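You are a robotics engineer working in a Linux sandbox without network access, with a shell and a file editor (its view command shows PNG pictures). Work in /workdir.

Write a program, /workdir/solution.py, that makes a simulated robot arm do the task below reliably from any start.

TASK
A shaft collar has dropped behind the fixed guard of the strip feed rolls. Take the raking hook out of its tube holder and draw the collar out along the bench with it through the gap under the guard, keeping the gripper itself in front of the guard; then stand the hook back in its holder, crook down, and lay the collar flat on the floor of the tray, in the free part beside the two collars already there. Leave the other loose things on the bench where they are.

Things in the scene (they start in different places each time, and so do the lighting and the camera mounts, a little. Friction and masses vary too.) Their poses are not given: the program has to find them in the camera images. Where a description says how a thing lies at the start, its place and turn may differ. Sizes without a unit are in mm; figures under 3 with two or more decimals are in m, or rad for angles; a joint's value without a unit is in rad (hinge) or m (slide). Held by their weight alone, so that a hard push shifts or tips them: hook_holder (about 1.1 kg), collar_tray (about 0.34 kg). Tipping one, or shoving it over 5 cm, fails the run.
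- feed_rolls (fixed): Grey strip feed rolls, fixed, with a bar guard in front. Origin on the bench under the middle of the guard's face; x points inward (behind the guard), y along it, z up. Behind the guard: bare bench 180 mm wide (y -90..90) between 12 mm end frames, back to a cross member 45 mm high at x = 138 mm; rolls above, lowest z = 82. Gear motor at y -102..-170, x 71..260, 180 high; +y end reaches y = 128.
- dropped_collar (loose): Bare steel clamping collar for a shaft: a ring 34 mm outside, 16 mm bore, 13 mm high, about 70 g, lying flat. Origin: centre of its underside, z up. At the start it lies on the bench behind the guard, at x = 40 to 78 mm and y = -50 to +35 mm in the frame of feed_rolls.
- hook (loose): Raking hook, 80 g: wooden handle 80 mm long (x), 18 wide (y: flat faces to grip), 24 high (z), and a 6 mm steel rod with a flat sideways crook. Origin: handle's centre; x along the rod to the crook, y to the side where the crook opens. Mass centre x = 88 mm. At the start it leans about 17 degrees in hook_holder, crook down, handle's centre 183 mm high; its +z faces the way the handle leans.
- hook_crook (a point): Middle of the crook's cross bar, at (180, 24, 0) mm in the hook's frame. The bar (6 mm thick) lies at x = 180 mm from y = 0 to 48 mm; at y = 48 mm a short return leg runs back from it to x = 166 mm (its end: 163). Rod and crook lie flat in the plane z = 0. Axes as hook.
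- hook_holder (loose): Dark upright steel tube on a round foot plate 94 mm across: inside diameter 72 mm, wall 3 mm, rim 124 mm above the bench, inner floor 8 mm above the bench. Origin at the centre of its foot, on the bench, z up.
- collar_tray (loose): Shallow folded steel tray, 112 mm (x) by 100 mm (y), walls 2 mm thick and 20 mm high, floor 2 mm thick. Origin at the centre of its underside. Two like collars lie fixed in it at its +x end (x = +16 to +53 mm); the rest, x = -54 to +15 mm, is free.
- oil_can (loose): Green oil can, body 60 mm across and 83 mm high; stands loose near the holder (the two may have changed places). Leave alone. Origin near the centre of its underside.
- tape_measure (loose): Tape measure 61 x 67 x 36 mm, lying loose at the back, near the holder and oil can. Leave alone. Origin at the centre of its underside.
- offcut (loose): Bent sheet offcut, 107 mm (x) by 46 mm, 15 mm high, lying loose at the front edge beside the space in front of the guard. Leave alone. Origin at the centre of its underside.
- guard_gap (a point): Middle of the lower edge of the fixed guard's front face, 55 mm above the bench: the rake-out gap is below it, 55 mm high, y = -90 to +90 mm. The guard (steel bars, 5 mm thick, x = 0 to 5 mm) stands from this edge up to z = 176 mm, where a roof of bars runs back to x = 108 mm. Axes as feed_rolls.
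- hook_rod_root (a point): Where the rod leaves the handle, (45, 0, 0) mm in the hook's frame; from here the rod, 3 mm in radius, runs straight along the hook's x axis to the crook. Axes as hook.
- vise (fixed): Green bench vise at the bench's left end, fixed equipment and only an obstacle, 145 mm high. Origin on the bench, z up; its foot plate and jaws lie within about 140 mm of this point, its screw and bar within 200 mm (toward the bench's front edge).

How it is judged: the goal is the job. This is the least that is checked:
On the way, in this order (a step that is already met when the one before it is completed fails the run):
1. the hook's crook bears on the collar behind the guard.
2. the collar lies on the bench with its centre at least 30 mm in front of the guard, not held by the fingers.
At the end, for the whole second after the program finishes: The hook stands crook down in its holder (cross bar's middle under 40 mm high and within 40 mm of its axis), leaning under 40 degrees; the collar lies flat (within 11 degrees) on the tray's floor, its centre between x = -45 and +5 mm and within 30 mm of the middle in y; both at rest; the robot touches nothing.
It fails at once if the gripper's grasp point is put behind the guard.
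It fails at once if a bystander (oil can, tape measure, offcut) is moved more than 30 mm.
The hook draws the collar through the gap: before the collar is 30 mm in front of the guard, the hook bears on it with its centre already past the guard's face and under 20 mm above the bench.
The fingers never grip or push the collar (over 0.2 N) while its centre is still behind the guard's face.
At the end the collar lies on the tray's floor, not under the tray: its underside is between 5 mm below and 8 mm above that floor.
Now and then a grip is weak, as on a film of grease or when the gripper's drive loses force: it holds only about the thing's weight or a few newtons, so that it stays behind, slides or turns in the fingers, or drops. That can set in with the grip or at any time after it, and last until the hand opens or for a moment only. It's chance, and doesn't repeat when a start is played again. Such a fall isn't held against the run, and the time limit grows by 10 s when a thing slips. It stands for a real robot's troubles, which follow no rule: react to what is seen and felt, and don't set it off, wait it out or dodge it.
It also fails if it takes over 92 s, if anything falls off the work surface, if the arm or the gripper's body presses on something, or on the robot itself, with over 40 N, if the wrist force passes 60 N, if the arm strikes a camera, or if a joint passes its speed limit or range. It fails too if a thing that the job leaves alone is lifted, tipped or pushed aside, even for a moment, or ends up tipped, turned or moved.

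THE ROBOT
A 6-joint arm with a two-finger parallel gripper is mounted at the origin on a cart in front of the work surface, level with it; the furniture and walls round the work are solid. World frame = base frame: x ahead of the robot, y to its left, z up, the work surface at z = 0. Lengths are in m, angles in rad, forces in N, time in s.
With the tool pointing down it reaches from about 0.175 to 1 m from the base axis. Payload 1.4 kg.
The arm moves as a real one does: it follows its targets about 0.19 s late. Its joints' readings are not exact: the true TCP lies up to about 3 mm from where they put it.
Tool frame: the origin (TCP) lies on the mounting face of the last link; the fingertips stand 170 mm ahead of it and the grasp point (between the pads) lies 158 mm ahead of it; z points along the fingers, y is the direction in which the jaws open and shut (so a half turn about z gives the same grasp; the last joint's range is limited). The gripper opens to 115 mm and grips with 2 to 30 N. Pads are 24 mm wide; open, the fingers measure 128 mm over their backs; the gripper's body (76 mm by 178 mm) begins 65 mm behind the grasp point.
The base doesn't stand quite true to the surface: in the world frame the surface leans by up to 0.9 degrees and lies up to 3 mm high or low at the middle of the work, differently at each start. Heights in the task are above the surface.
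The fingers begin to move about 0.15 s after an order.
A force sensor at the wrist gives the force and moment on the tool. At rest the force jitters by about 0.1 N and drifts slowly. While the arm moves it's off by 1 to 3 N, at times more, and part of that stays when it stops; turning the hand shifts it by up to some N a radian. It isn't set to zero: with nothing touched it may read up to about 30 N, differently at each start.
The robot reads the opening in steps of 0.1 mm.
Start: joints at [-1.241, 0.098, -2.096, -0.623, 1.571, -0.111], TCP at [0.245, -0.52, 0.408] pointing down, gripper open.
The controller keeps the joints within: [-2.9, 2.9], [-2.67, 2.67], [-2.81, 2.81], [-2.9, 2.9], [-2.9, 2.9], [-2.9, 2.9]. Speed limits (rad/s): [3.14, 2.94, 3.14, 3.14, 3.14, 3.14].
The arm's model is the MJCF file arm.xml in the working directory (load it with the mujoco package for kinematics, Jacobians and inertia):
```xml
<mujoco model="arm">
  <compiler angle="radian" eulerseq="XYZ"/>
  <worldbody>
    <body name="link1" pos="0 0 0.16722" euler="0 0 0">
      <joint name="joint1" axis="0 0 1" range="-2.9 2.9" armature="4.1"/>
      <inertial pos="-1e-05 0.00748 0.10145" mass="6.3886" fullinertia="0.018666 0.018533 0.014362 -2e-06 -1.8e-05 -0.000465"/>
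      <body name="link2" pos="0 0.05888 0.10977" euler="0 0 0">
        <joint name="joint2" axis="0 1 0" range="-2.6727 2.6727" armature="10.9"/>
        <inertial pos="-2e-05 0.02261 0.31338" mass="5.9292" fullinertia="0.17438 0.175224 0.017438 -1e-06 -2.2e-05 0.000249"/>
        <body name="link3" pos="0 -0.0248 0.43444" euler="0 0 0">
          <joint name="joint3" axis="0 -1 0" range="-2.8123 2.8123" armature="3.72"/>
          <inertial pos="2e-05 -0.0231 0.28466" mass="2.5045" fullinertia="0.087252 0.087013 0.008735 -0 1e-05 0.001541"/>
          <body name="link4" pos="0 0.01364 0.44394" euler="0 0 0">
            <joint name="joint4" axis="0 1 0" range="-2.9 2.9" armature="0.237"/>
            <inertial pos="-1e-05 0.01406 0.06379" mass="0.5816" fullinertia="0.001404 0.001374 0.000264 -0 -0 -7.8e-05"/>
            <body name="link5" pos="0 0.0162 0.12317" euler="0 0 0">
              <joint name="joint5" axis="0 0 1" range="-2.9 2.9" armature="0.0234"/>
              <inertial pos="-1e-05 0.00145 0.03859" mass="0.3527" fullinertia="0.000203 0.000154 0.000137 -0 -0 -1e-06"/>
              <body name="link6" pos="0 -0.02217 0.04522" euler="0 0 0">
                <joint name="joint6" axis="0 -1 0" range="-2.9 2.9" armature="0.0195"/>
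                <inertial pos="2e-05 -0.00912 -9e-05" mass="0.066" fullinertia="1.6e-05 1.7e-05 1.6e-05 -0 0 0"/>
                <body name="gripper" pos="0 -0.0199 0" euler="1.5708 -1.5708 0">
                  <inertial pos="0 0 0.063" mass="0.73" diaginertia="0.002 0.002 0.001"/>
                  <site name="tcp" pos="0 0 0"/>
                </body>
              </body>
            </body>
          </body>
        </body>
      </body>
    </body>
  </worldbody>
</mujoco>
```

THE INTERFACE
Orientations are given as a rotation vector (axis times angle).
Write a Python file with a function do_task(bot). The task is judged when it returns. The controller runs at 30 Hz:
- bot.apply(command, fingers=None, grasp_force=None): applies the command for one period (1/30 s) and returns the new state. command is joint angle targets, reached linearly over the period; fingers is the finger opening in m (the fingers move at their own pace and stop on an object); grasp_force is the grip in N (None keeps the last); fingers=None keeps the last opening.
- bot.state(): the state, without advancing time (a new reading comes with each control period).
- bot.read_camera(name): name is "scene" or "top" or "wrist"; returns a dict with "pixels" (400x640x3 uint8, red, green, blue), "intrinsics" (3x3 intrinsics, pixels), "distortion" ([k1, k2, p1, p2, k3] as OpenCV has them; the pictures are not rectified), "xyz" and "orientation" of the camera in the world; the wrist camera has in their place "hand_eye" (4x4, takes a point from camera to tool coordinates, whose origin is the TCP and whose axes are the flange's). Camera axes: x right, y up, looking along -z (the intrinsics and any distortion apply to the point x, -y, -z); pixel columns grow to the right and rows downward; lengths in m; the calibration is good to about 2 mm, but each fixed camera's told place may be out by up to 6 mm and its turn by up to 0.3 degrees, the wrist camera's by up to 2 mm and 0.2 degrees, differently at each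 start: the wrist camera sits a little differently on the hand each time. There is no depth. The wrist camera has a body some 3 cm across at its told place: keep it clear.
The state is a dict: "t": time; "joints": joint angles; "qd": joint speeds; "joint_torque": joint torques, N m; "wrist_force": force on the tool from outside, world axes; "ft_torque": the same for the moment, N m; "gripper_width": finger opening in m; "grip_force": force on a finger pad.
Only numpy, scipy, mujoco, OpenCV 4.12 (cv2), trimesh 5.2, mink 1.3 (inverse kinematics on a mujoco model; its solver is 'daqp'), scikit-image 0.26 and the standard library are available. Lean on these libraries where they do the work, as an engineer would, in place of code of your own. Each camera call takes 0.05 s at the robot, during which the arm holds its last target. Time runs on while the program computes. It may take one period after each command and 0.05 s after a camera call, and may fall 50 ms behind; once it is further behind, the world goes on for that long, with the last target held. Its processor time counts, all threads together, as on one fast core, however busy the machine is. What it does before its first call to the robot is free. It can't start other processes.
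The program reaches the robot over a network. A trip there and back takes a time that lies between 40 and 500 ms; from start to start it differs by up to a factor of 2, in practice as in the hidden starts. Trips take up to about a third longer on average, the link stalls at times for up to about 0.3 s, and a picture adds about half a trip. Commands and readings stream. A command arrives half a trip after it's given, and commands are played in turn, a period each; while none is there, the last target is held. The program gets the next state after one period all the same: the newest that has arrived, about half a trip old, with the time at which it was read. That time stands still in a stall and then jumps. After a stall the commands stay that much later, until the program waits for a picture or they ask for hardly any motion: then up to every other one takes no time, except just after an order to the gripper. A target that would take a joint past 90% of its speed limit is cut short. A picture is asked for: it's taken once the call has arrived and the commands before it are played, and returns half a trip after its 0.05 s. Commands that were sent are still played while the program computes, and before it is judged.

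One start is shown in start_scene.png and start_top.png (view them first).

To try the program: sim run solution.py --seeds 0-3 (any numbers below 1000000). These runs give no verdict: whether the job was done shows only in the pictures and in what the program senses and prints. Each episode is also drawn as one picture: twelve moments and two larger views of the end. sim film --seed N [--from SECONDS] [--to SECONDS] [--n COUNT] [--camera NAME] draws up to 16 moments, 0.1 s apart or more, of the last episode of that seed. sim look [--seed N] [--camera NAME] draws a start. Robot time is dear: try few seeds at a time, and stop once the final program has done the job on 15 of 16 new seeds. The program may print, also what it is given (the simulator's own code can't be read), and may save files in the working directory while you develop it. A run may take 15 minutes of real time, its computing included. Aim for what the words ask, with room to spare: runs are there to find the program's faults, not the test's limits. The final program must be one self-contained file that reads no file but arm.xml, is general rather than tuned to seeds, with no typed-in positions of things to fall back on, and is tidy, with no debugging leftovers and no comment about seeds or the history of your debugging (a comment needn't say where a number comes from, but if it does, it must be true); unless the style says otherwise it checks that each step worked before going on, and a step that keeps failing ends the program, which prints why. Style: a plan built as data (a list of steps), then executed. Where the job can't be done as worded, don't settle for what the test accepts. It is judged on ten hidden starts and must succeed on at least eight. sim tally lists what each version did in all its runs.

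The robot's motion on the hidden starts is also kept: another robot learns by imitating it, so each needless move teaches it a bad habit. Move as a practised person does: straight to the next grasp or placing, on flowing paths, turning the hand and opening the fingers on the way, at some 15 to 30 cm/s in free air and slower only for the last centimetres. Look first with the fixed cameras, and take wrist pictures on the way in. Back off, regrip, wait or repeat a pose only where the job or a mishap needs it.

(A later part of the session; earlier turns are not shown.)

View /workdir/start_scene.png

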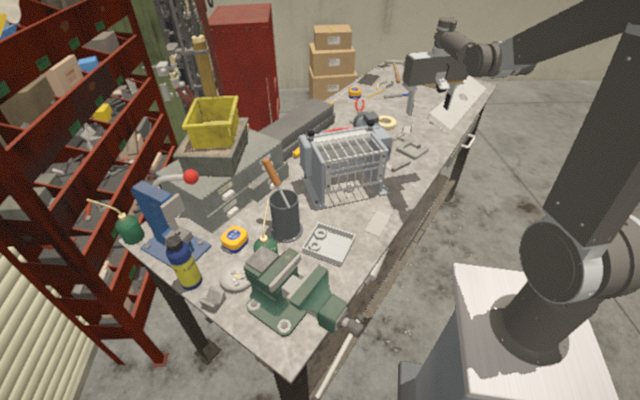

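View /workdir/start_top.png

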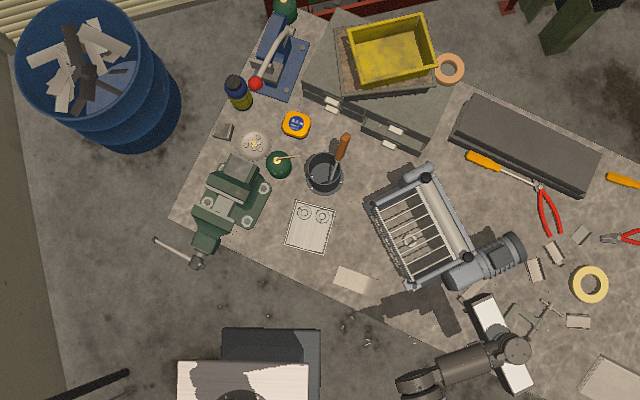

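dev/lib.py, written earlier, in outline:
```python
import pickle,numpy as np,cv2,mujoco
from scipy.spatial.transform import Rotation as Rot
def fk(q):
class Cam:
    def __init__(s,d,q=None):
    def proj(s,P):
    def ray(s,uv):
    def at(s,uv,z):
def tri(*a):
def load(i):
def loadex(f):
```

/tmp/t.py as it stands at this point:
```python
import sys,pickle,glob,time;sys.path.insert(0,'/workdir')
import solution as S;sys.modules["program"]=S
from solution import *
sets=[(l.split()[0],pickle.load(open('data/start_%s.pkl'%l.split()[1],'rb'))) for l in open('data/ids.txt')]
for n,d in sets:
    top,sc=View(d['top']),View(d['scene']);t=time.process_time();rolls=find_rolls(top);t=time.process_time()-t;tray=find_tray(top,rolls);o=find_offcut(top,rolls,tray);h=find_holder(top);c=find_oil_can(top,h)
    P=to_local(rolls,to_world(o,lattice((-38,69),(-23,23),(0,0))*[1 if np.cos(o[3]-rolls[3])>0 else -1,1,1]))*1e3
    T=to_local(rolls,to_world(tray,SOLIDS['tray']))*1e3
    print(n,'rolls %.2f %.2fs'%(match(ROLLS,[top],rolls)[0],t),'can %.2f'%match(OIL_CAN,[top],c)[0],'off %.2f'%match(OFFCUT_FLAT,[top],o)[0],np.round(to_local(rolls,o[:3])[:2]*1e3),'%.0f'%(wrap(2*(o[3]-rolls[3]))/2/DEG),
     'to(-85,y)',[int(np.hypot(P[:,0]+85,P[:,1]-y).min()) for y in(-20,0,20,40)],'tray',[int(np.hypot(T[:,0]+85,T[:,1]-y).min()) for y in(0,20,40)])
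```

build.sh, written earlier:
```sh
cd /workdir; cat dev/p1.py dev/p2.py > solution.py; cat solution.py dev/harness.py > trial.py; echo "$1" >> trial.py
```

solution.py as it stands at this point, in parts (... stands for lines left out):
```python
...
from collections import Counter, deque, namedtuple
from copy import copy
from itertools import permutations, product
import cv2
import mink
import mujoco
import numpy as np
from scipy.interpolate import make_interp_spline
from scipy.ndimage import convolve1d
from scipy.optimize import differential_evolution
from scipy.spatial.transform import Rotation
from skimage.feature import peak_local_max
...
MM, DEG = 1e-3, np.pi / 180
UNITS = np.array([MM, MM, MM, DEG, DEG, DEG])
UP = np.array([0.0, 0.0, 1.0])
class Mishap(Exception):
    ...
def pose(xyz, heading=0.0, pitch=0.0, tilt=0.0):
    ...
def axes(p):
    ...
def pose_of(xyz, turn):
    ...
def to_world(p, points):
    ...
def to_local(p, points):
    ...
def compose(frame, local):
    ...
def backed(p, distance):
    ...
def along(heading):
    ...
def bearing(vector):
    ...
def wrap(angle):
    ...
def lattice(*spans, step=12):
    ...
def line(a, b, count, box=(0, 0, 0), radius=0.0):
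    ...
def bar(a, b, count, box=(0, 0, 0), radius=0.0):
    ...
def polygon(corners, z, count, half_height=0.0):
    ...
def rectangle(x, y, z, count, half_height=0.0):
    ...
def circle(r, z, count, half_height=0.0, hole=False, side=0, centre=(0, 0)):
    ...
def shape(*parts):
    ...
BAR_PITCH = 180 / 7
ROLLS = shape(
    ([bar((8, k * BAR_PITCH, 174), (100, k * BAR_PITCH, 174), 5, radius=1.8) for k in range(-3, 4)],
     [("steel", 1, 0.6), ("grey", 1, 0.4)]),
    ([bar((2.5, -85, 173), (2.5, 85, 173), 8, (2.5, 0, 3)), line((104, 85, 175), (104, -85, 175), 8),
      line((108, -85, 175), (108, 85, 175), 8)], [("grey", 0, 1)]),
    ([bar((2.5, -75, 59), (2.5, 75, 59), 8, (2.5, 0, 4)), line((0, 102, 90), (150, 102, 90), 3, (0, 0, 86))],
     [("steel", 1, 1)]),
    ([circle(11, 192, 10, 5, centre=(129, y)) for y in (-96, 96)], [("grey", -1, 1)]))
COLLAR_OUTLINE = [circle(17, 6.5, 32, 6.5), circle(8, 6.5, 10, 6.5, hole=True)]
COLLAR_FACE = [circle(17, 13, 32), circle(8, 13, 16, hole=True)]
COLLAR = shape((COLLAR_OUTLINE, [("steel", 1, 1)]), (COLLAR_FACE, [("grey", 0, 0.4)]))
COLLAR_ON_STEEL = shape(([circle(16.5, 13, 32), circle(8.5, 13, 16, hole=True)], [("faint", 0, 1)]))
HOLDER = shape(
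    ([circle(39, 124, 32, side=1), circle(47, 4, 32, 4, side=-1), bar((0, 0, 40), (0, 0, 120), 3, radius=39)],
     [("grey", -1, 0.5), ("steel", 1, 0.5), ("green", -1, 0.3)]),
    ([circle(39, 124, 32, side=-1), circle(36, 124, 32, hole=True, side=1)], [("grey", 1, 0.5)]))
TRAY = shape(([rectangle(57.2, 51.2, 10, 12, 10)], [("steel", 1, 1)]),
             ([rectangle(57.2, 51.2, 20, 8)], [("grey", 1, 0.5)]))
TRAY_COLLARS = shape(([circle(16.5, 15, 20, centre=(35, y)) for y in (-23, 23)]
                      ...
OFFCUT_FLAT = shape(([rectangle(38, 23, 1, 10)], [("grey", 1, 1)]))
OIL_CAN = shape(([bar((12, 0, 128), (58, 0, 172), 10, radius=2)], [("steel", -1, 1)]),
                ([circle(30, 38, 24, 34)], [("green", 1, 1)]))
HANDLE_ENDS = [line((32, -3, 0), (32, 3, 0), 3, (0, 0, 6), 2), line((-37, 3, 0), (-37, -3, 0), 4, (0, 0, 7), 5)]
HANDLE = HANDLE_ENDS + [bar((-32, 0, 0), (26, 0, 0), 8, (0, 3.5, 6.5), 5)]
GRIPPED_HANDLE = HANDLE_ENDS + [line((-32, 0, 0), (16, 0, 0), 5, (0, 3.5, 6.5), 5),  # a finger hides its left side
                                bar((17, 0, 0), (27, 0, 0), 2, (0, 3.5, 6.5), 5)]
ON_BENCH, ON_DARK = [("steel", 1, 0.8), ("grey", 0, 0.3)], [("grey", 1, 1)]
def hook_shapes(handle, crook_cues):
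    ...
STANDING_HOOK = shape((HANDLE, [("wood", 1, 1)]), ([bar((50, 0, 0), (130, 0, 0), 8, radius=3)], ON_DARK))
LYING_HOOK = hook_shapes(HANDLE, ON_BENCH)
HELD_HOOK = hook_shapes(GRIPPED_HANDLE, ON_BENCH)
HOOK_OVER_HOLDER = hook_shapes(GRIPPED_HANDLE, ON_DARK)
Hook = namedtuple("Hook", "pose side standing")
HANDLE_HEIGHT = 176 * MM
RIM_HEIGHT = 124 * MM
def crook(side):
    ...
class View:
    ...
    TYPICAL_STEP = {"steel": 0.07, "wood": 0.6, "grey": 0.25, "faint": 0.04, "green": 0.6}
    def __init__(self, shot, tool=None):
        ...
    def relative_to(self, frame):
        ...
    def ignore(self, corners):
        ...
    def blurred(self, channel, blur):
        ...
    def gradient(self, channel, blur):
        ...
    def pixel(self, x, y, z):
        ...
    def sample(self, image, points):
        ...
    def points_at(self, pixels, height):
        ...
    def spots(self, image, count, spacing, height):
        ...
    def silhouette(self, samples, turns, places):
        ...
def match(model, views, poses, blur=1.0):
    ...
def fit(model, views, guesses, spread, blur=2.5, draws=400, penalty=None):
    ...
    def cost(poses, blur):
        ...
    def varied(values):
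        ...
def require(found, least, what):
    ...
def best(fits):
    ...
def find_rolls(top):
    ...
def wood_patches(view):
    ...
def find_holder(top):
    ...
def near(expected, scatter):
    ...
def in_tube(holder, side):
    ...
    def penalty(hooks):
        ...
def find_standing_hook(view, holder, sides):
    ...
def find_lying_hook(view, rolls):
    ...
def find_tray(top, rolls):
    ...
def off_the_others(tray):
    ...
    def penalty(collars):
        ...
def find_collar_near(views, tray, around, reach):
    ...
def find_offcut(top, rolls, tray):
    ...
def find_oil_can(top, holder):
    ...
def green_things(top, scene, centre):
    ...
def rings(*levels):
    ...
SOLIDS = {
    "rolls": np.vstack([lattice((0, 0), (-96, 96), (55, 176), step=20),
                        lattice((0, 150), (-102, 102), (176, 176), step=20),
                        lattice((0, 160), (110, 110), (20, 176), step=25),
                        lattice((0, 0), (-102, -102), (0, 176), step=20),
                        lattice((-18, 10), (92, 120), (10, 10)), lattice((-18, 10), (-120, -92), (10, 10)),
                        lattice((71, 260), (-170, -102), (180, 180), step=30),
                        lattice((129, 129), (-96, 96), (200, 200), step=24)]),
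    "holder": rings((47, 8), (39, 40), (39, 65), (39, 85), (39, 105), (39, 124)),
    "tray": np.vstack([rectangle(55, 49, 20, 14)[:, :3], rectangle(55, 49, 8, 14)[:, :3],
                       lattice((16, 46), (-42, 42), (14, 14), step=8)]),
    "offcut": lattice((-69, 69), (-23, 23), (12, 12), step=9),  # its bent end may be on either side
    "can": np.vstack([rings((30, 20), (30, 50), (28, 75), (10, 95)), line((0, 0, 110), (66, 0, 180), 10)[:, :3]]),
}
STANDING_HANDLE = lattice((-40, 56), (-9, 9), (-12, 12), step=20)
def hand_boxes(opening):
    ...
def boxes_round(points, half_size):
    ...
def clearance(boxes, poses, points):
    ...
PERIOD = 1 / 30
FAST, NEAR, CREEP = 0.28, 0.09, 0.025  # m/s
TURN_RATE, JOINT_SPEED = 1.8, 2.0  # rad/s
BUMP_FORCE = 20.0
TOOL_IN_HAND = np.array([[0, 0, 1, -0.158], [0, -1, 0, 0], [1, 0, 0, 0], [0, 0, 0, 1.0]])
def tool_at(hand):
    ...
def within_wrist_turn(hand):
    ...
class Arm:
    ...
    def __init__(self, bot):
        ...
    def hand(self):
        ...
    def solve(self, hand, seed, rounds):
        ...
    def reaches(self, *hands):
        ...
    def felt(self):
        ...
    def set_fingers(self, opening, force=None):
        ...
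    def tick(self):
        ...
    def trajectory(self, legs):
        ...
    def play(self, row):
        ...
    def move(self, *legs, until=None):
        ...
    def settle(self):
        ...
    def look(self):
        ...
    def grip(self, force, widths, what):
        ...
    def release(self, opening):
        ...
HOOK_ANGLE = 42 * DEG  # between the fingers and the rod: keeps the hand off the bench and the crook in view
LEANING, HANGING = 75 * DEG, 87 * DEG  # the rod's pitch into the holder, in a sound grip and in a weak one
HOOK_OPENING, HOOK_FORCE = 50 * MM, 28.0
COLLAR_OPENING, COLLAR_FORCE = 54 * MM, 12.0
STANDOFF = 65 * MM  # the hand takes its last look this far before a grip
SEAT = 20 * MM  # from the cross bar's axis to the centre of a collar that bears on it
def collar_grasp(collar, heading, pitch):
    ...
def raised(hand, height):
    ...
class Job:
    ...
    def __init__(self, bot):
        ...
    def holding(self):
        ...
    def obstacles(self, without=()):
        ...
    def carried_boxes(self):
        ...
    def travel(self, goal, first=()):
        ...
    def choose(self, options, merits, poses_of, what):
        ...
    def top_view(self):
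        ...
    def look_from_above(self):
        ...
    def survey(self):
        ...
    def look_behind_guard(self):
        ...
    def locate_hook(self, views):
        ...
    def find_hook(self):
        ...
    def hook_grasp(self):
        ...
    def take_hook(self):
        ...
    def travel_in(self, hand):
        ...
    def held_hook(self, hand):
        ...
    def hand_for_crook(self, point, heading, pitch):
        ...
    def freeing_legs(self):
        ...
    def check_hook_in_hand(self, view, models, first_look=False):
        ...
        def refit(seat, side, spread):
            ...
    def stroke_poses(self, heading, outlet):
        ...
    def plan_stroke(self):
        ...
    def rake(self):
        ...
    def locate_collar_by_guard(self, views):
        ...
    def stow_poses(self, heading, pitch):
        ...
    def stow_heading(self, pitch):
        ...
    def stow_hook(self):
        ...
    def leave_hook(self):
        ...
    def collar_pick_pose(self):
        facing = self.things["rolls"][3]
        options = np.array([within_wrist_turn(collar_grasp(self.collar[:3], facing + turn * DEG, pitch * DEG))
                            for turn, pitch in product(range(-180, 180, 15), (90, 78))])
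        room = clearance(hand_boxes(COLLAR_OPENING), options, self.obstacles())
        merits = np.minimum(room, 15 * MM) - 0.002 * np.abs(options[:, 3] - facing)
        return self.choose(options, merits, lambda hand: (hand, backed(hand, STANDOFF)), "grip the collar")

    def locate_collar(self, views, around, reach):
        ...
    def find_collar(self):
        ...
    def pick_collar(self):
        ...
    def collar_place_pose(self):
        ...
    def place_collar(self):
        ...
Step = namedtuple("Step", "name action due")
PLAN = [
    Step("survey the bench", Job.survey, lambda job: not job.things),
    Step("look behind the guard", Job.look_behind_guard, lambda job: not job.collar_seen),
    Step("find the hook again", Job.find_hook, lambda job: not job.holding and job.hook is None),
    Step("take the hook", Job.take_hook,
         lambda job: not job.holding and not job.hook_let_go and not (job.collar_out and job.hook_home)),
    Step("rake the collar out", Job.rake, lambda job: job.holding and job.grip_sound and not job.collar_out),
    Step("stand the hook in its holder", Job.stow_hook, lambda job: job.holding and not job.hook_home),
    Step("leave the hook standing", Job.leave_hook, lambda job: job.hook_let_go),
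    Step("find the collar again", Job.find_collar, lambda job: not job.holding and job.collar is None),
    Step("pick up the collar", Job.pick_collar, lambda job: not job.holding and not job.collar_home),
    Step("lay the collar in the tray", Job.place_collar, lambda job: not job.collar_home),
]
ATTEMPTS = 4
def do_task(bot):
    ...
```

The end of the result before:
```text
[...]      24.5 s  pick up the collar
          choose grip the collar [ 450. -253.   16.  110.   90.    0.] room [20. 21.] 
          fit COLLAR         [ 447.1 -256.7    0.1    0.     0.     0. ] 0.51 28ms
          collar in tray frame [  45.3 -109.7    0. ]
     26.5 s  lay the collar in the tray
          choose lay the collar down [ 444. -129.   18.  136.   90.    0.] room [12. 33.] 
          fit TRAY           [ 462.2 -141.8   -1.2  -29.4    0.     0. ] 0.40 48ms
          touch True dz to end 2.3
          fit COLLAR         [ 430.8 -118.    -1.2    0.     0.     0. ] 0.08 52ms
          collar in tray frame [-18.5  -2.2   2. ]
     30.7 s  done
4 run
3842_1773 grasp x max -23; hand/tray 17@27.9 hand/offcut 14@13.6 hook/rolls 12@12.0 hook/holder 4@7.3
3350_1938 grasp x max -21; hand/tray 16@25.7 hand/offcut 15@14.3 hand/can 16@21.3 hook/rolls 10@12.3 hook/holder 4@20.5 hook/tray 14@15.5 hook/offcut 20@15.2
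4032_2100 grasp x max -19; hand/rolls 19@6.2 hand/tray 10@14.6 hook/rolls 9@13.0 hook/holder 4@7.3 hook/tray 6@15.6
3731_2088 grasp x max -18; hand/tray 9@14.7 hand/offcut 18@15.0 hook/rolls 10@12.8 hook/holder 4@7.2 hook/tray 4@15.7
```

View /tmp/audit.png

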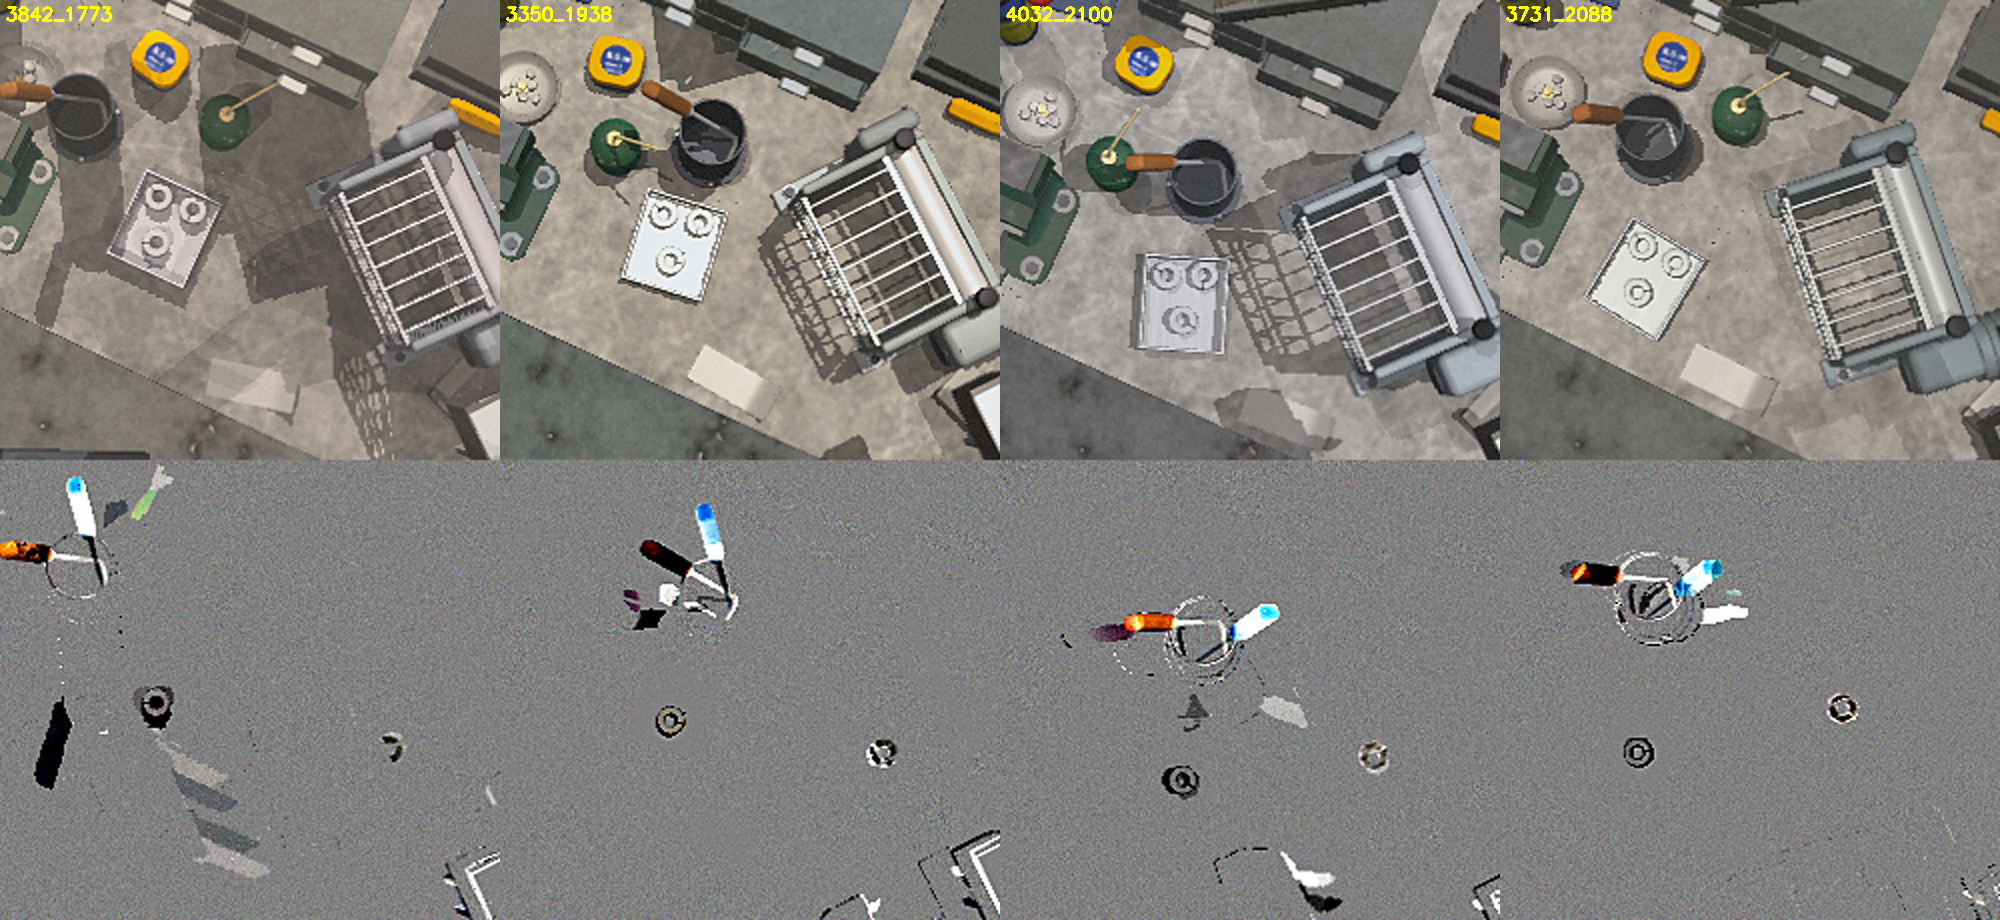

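```bash
cd /workdir && cat > /tmp/t.py <<'EOF'
import sys,pickle;sys.path.insert(0,'/workdir');sys.path.insert(0,'/workdir/dev')
import solution;sys.modules["program"]=solution
from solution import *;import lib
for f in ('3842_1773','3731_2088','4032_2100'):
    R=pickle.load(open(f'data/run_{f}.pkl','rb'));L=R['log'][:R['end']]
    t=np.array([s['t'] for q,s in L]);F=np.array([s['wrist_force'] for q,s in L]);w=np.array([s['gripper_width'] for q,s in L])
    d=np.linalg.norm(F[8:]-F[:-8],axis=1)
    print(f);last=-9
    for i in np.where(d>4)[0]:
        if t[i+8]-last>.15:print('  t %.2f w %.1f'%(t[i+8],w[i+8]*1e3),np.round(F[i+8]-F[i],1));last=t[i+8]
EOF
python /tmp/t.py
```

```text
3842_1773
  t 2.12 w 115.1 [ 2.5  2.9 -2.5]
  t 3.58 w 49.9 [2.7 2.4 2.1]
  t 8.89 w 18.4 [ 3.2 -2.6 -1.4]
  t 11.07 w 18.4 [ 1.1 -0.6 -3.8]
  t 17.10 w 18.1 [ 1.9  1.7 -3.3]
  t 19.58 w 18.1 [-4.7 -1.7  0.6]
  t 19.75 w 18.1 [-7.3 -3.8  2.5]
  t 19.92 w 18.1 [ 2.8  1.5 -2.5]
  t 20.68 w 53.3 [ 3.5  2.7 -1.2]
  t 20.85 w 54.0 [ 4.1  1.1 -3.8]
  t 21.02 w 54.0 [3.3 0.9 2.5]
  t 24.64 w 33.8 [-0.   0.7  4.1]
  t 24.84 w 33.8 [ 0.7 -0.3 -4.6]
  t 25.01 w 33.8 [ 0.5 -1.1 -4.8]
3731_2088
  t 4.47 w 49.9 [-0.3  2.   3.8]
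  t 18.60 w 17.6 [ 3.1 -2.2  1.2]
  t 23.71 w 54.0 [-1.8  1.7 -3.1]
  t 26.56 w 33.4 [-0.6  0.7  4.3]
  t 26.79 w 33.4 [ 0.2 -0.5 -4.7]
  t 26.96 w 33.4 [ 0.2 -1.  -6.2]
  t 27.39 w 33.4 [-2.   2.3 -2.7]
  t 29.16 w 33.4 [-1.  -0.   9.6]
  t 29.32 w 33.4 [-2.   0.8 12. ]
  t 29.49 w 43.8 [  1.4  -1.  -11. ]
4032_2100
  t 4.05 w 49.9 [4.8 0.3 0.3]
  t 8.72 w 18.6 [-0.5 -4.   0.7]
  t 9.16 w 18.6 [-2.7 -2.3  2.1]
  t 9.32 w 18.6 [-2.5  3.1 -1.7]
  t 9.66 w 18.6 [0.4 4.5 0.2]
  t 17.63 w 18.3 [-3.4 -2.6 -1.4]
  t 17.90 w 18.3 [3.5 0.7 2.4]
  t 18.40 w 18.3 [ 1.8 -3.6 -0.8]
  t 22.66 w 54.0 [-4.   1.3 -1.4]
  t 26.43 w 34.1 [-1.   0.6  4.6]
  t 26.66 w 32.4 [ 0.4 -0.3 -4.9]
  t 28.29 w 32.4 [-0.4  0.9  3.9]
```

```bash
cd /workdir && python - <<'EOF'
exec(open('dev/e.py').read())
rep(P2, "merits = np.minimum(room, 15 * MM) - 0.002 * np.abs(options[:, 3] - facing)", "merits = np.minimum(room, 12 * MM) - 0.0025 * np.abs(options[:, 3] - facing)")
EOF
sh dev/build.sh ""; awk 'length>120{print FILENAME": "FNR": "length}' solution.py; md5sum solution.py
cat > dev/brief.sh <<'EOF'
sim run solution.py --seeds $1 2>&1 | cut -c1-170 | grep -v -E "survey|printed|s  look behind|s  take the hook|s  leave the hook|s  stand the hook" 
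EOF
sh dev/brief.sh 110-114
```

```text
387d108a0050e830832e16fe546dd0dd  solution.py
seed 110: ran (30.15 s, 1.32 s of it while the program computed)
  peaks (forces smoothed over 0.04 s; joint_speed as a share of its limit): {'wrist_N': 7.72, 'joint_speed': 0.58}
      6.5 s  rake the collar out
     22.2 s  pick up the collar
     24.1 s  lay the collar in the tray
     28.8 s  done
seed 111: ran (31.59 s, 1.42 s of it while the program computed)
  peaks (forces smoothed over 0.04 s; joint_speed as a share of its limit): {'wrist_N': 5.08, 'joint_speed': 0.62}
      7.2 s  rake the collar out
     23.9 s  pick up the collar
     25.9 s  lay the collar in the tray
     30.3 s  done
seed 112: ran (31.0 s, 1.32 s of it while the program computed)
  peaks (forces smoothed over 0.04 s; joint_speed as a share of its limit): {'wrist_N': 5.5, 'joint_speed': 0.63}
      6.8 s  rake the collar out
     23.3 s  pick up the collar
     25.2 s  lay the collar in the tray
     29.7 s  done
seed 113: ran (30.07 s, 1.23 s of it while the program computed)
  peaks (forces smoothed over 0.04 s; joint_speed as a share of its limit): {'wrist_N': 4.53, 'joint_speed': 0.61}
      6.8 s  rake the collar out
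     22.5 s  pick up the collar
     24.4 s  lay the collar in the tray
     28.8 s  done
seed 114: ran (29.76 s, 1.06 s of it while the program computed)
  peaks (forces smoothed over 0.04 s; joint_speed as a share of its limit): {'wrist_N': 10.5, 'joint_speed': 0.61}
      6.0 s  rake the collar out
     22.4 s  pick up the collar
     24.3 s  lay the collar in the tray
     28.4 s  done
seed 110 drawn, picture: /workdir/pics/film_96_110.png
seed 111 drawn, picture: /workdir/pics/film_96_111.png
seed 112 drawn, picture: /workdir/pics/film_96_112.png
seed 113 drawn, picture: /workdir/pics/film_96_113.png
seed 114 drawn, picture: /workdir/pics/film_96_114.png
5 run
```

```bash
cd /workdir && sh dev/brief.sh 115-120
```

```text
seed 115: ran (30.69 s, 1.5 s of it while the program computed)
  peaks (forces smoothed over 0.04 s; joint_speed as a share of its limit): {'wrist_N': 4.14, 'joint_speed': 0.61}
      6.1 s  rake the collar out
     23.0 s  pick up the collar
     24.9 s  lay the collar in the tray
     29.4 s  done
seed 116: ran (38.54 s, 1.69 s of it while the program computed)
  peaks (forces smoothed over 0.04 s; joint_speed as a share of its limit): {'wrist_N': 56.83, 'joint_speed': 0.59}
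      6.9 s  rake the collar out
     23.1 s  pick up the collar
             failed: the hand bumped into something
     25.0 s  find the collar again
     26.2 s  pick up the collar
             failed: the hand bumped into something
     28.9 s  find the collar again
     30.1 s  pick up the collar
             failed: the hand bumped into something
     32.9 s  find the collar again
     34.2 s  pick up the collar
             failed: the hand bumped into something
    Giving up: 'pick up the collar' failed 4 times, last because the hand bumped into something.
seed 117: ran (30.5 s, 1.3 s of it while the program computed)
  peaks (forces smoothed over 0.04 s; joint_speed as a share of its limit): {'wrist_N': 4.61, 'joint_speed': 0.62}
      6.2 s  rake the collar out
     22.9 s  pick up the collar
     24.8 s  lay the collar in the tray
     29.2 s  done
seed 118: ran (30.18 s, 1.43 s of it while the program computed)
  peaks (forces smoothed over 0.04 s; joint_speed as a share of its limit): {'wrist_N': 4.79, 'joint_speed': 0.61}
      6.9 s  rake the collar out
     22.6 s  pick up the collar
     24.5 s  lay the collar in the tray
     28.9 s  done
seed 119: ran (30.18 s, 1.2 s of it while the program computed)
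  peaks (forces smoothed over 0.04 s; joint_speed as a share of its limit): {'wrist_N': 4.31, 'joint_speed': 0.63}
      6.9 s  rake the collar out
     22.4 s  pick up the collar
     24.2 s  lay the collar in the tray
     28.9 s  done
seed 120: ran (31.84 s, 1.05 s of it while the program computed)
  peaks (forces smoothed over 0.04 s; joint_speed as a share of its limit): {'wrist_N': 4.43, 'joint_speed': 0.6}
      6.7 s  rake the collar out
     24.0 s  pick up the collar
     25.9 s  lay the collar in the tray
     30.5 s  done
seed 115 drawn, picture: /workdir/pics/film_102_115.png
seed 116 drawn, picture: /workdir/pics/film_102_116.png
seed 117 drawn, picture: /workdir/pics/film_102_117.png
seed 118 drawn, picture: /workdir/pics/film_102_118.png
seed 119 drawn, picture: /workdir/pics/film_102_119.png
seed 120 drawn, picture: /workdir/pics/film_102_120.png
6 run
```

View /workdir/pics/film_102_116.png

```bash
cd /workdir && sim film --seed 116 --from 23 --to 25.4 --n 12 --camera wrist
```

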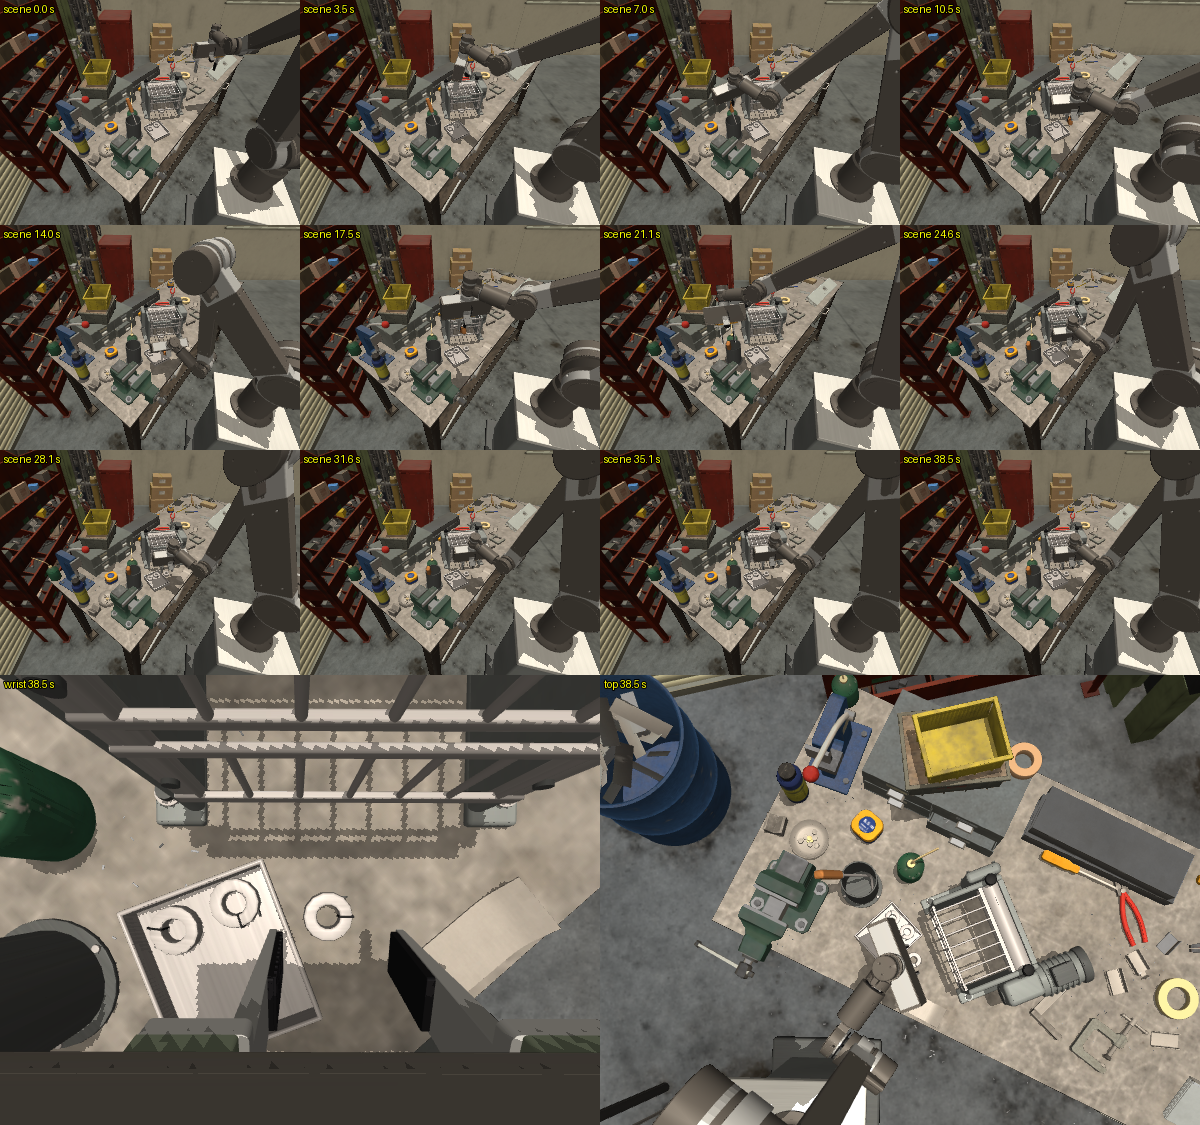

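```text
picture: /workdir/pics/part_4_116.png
```

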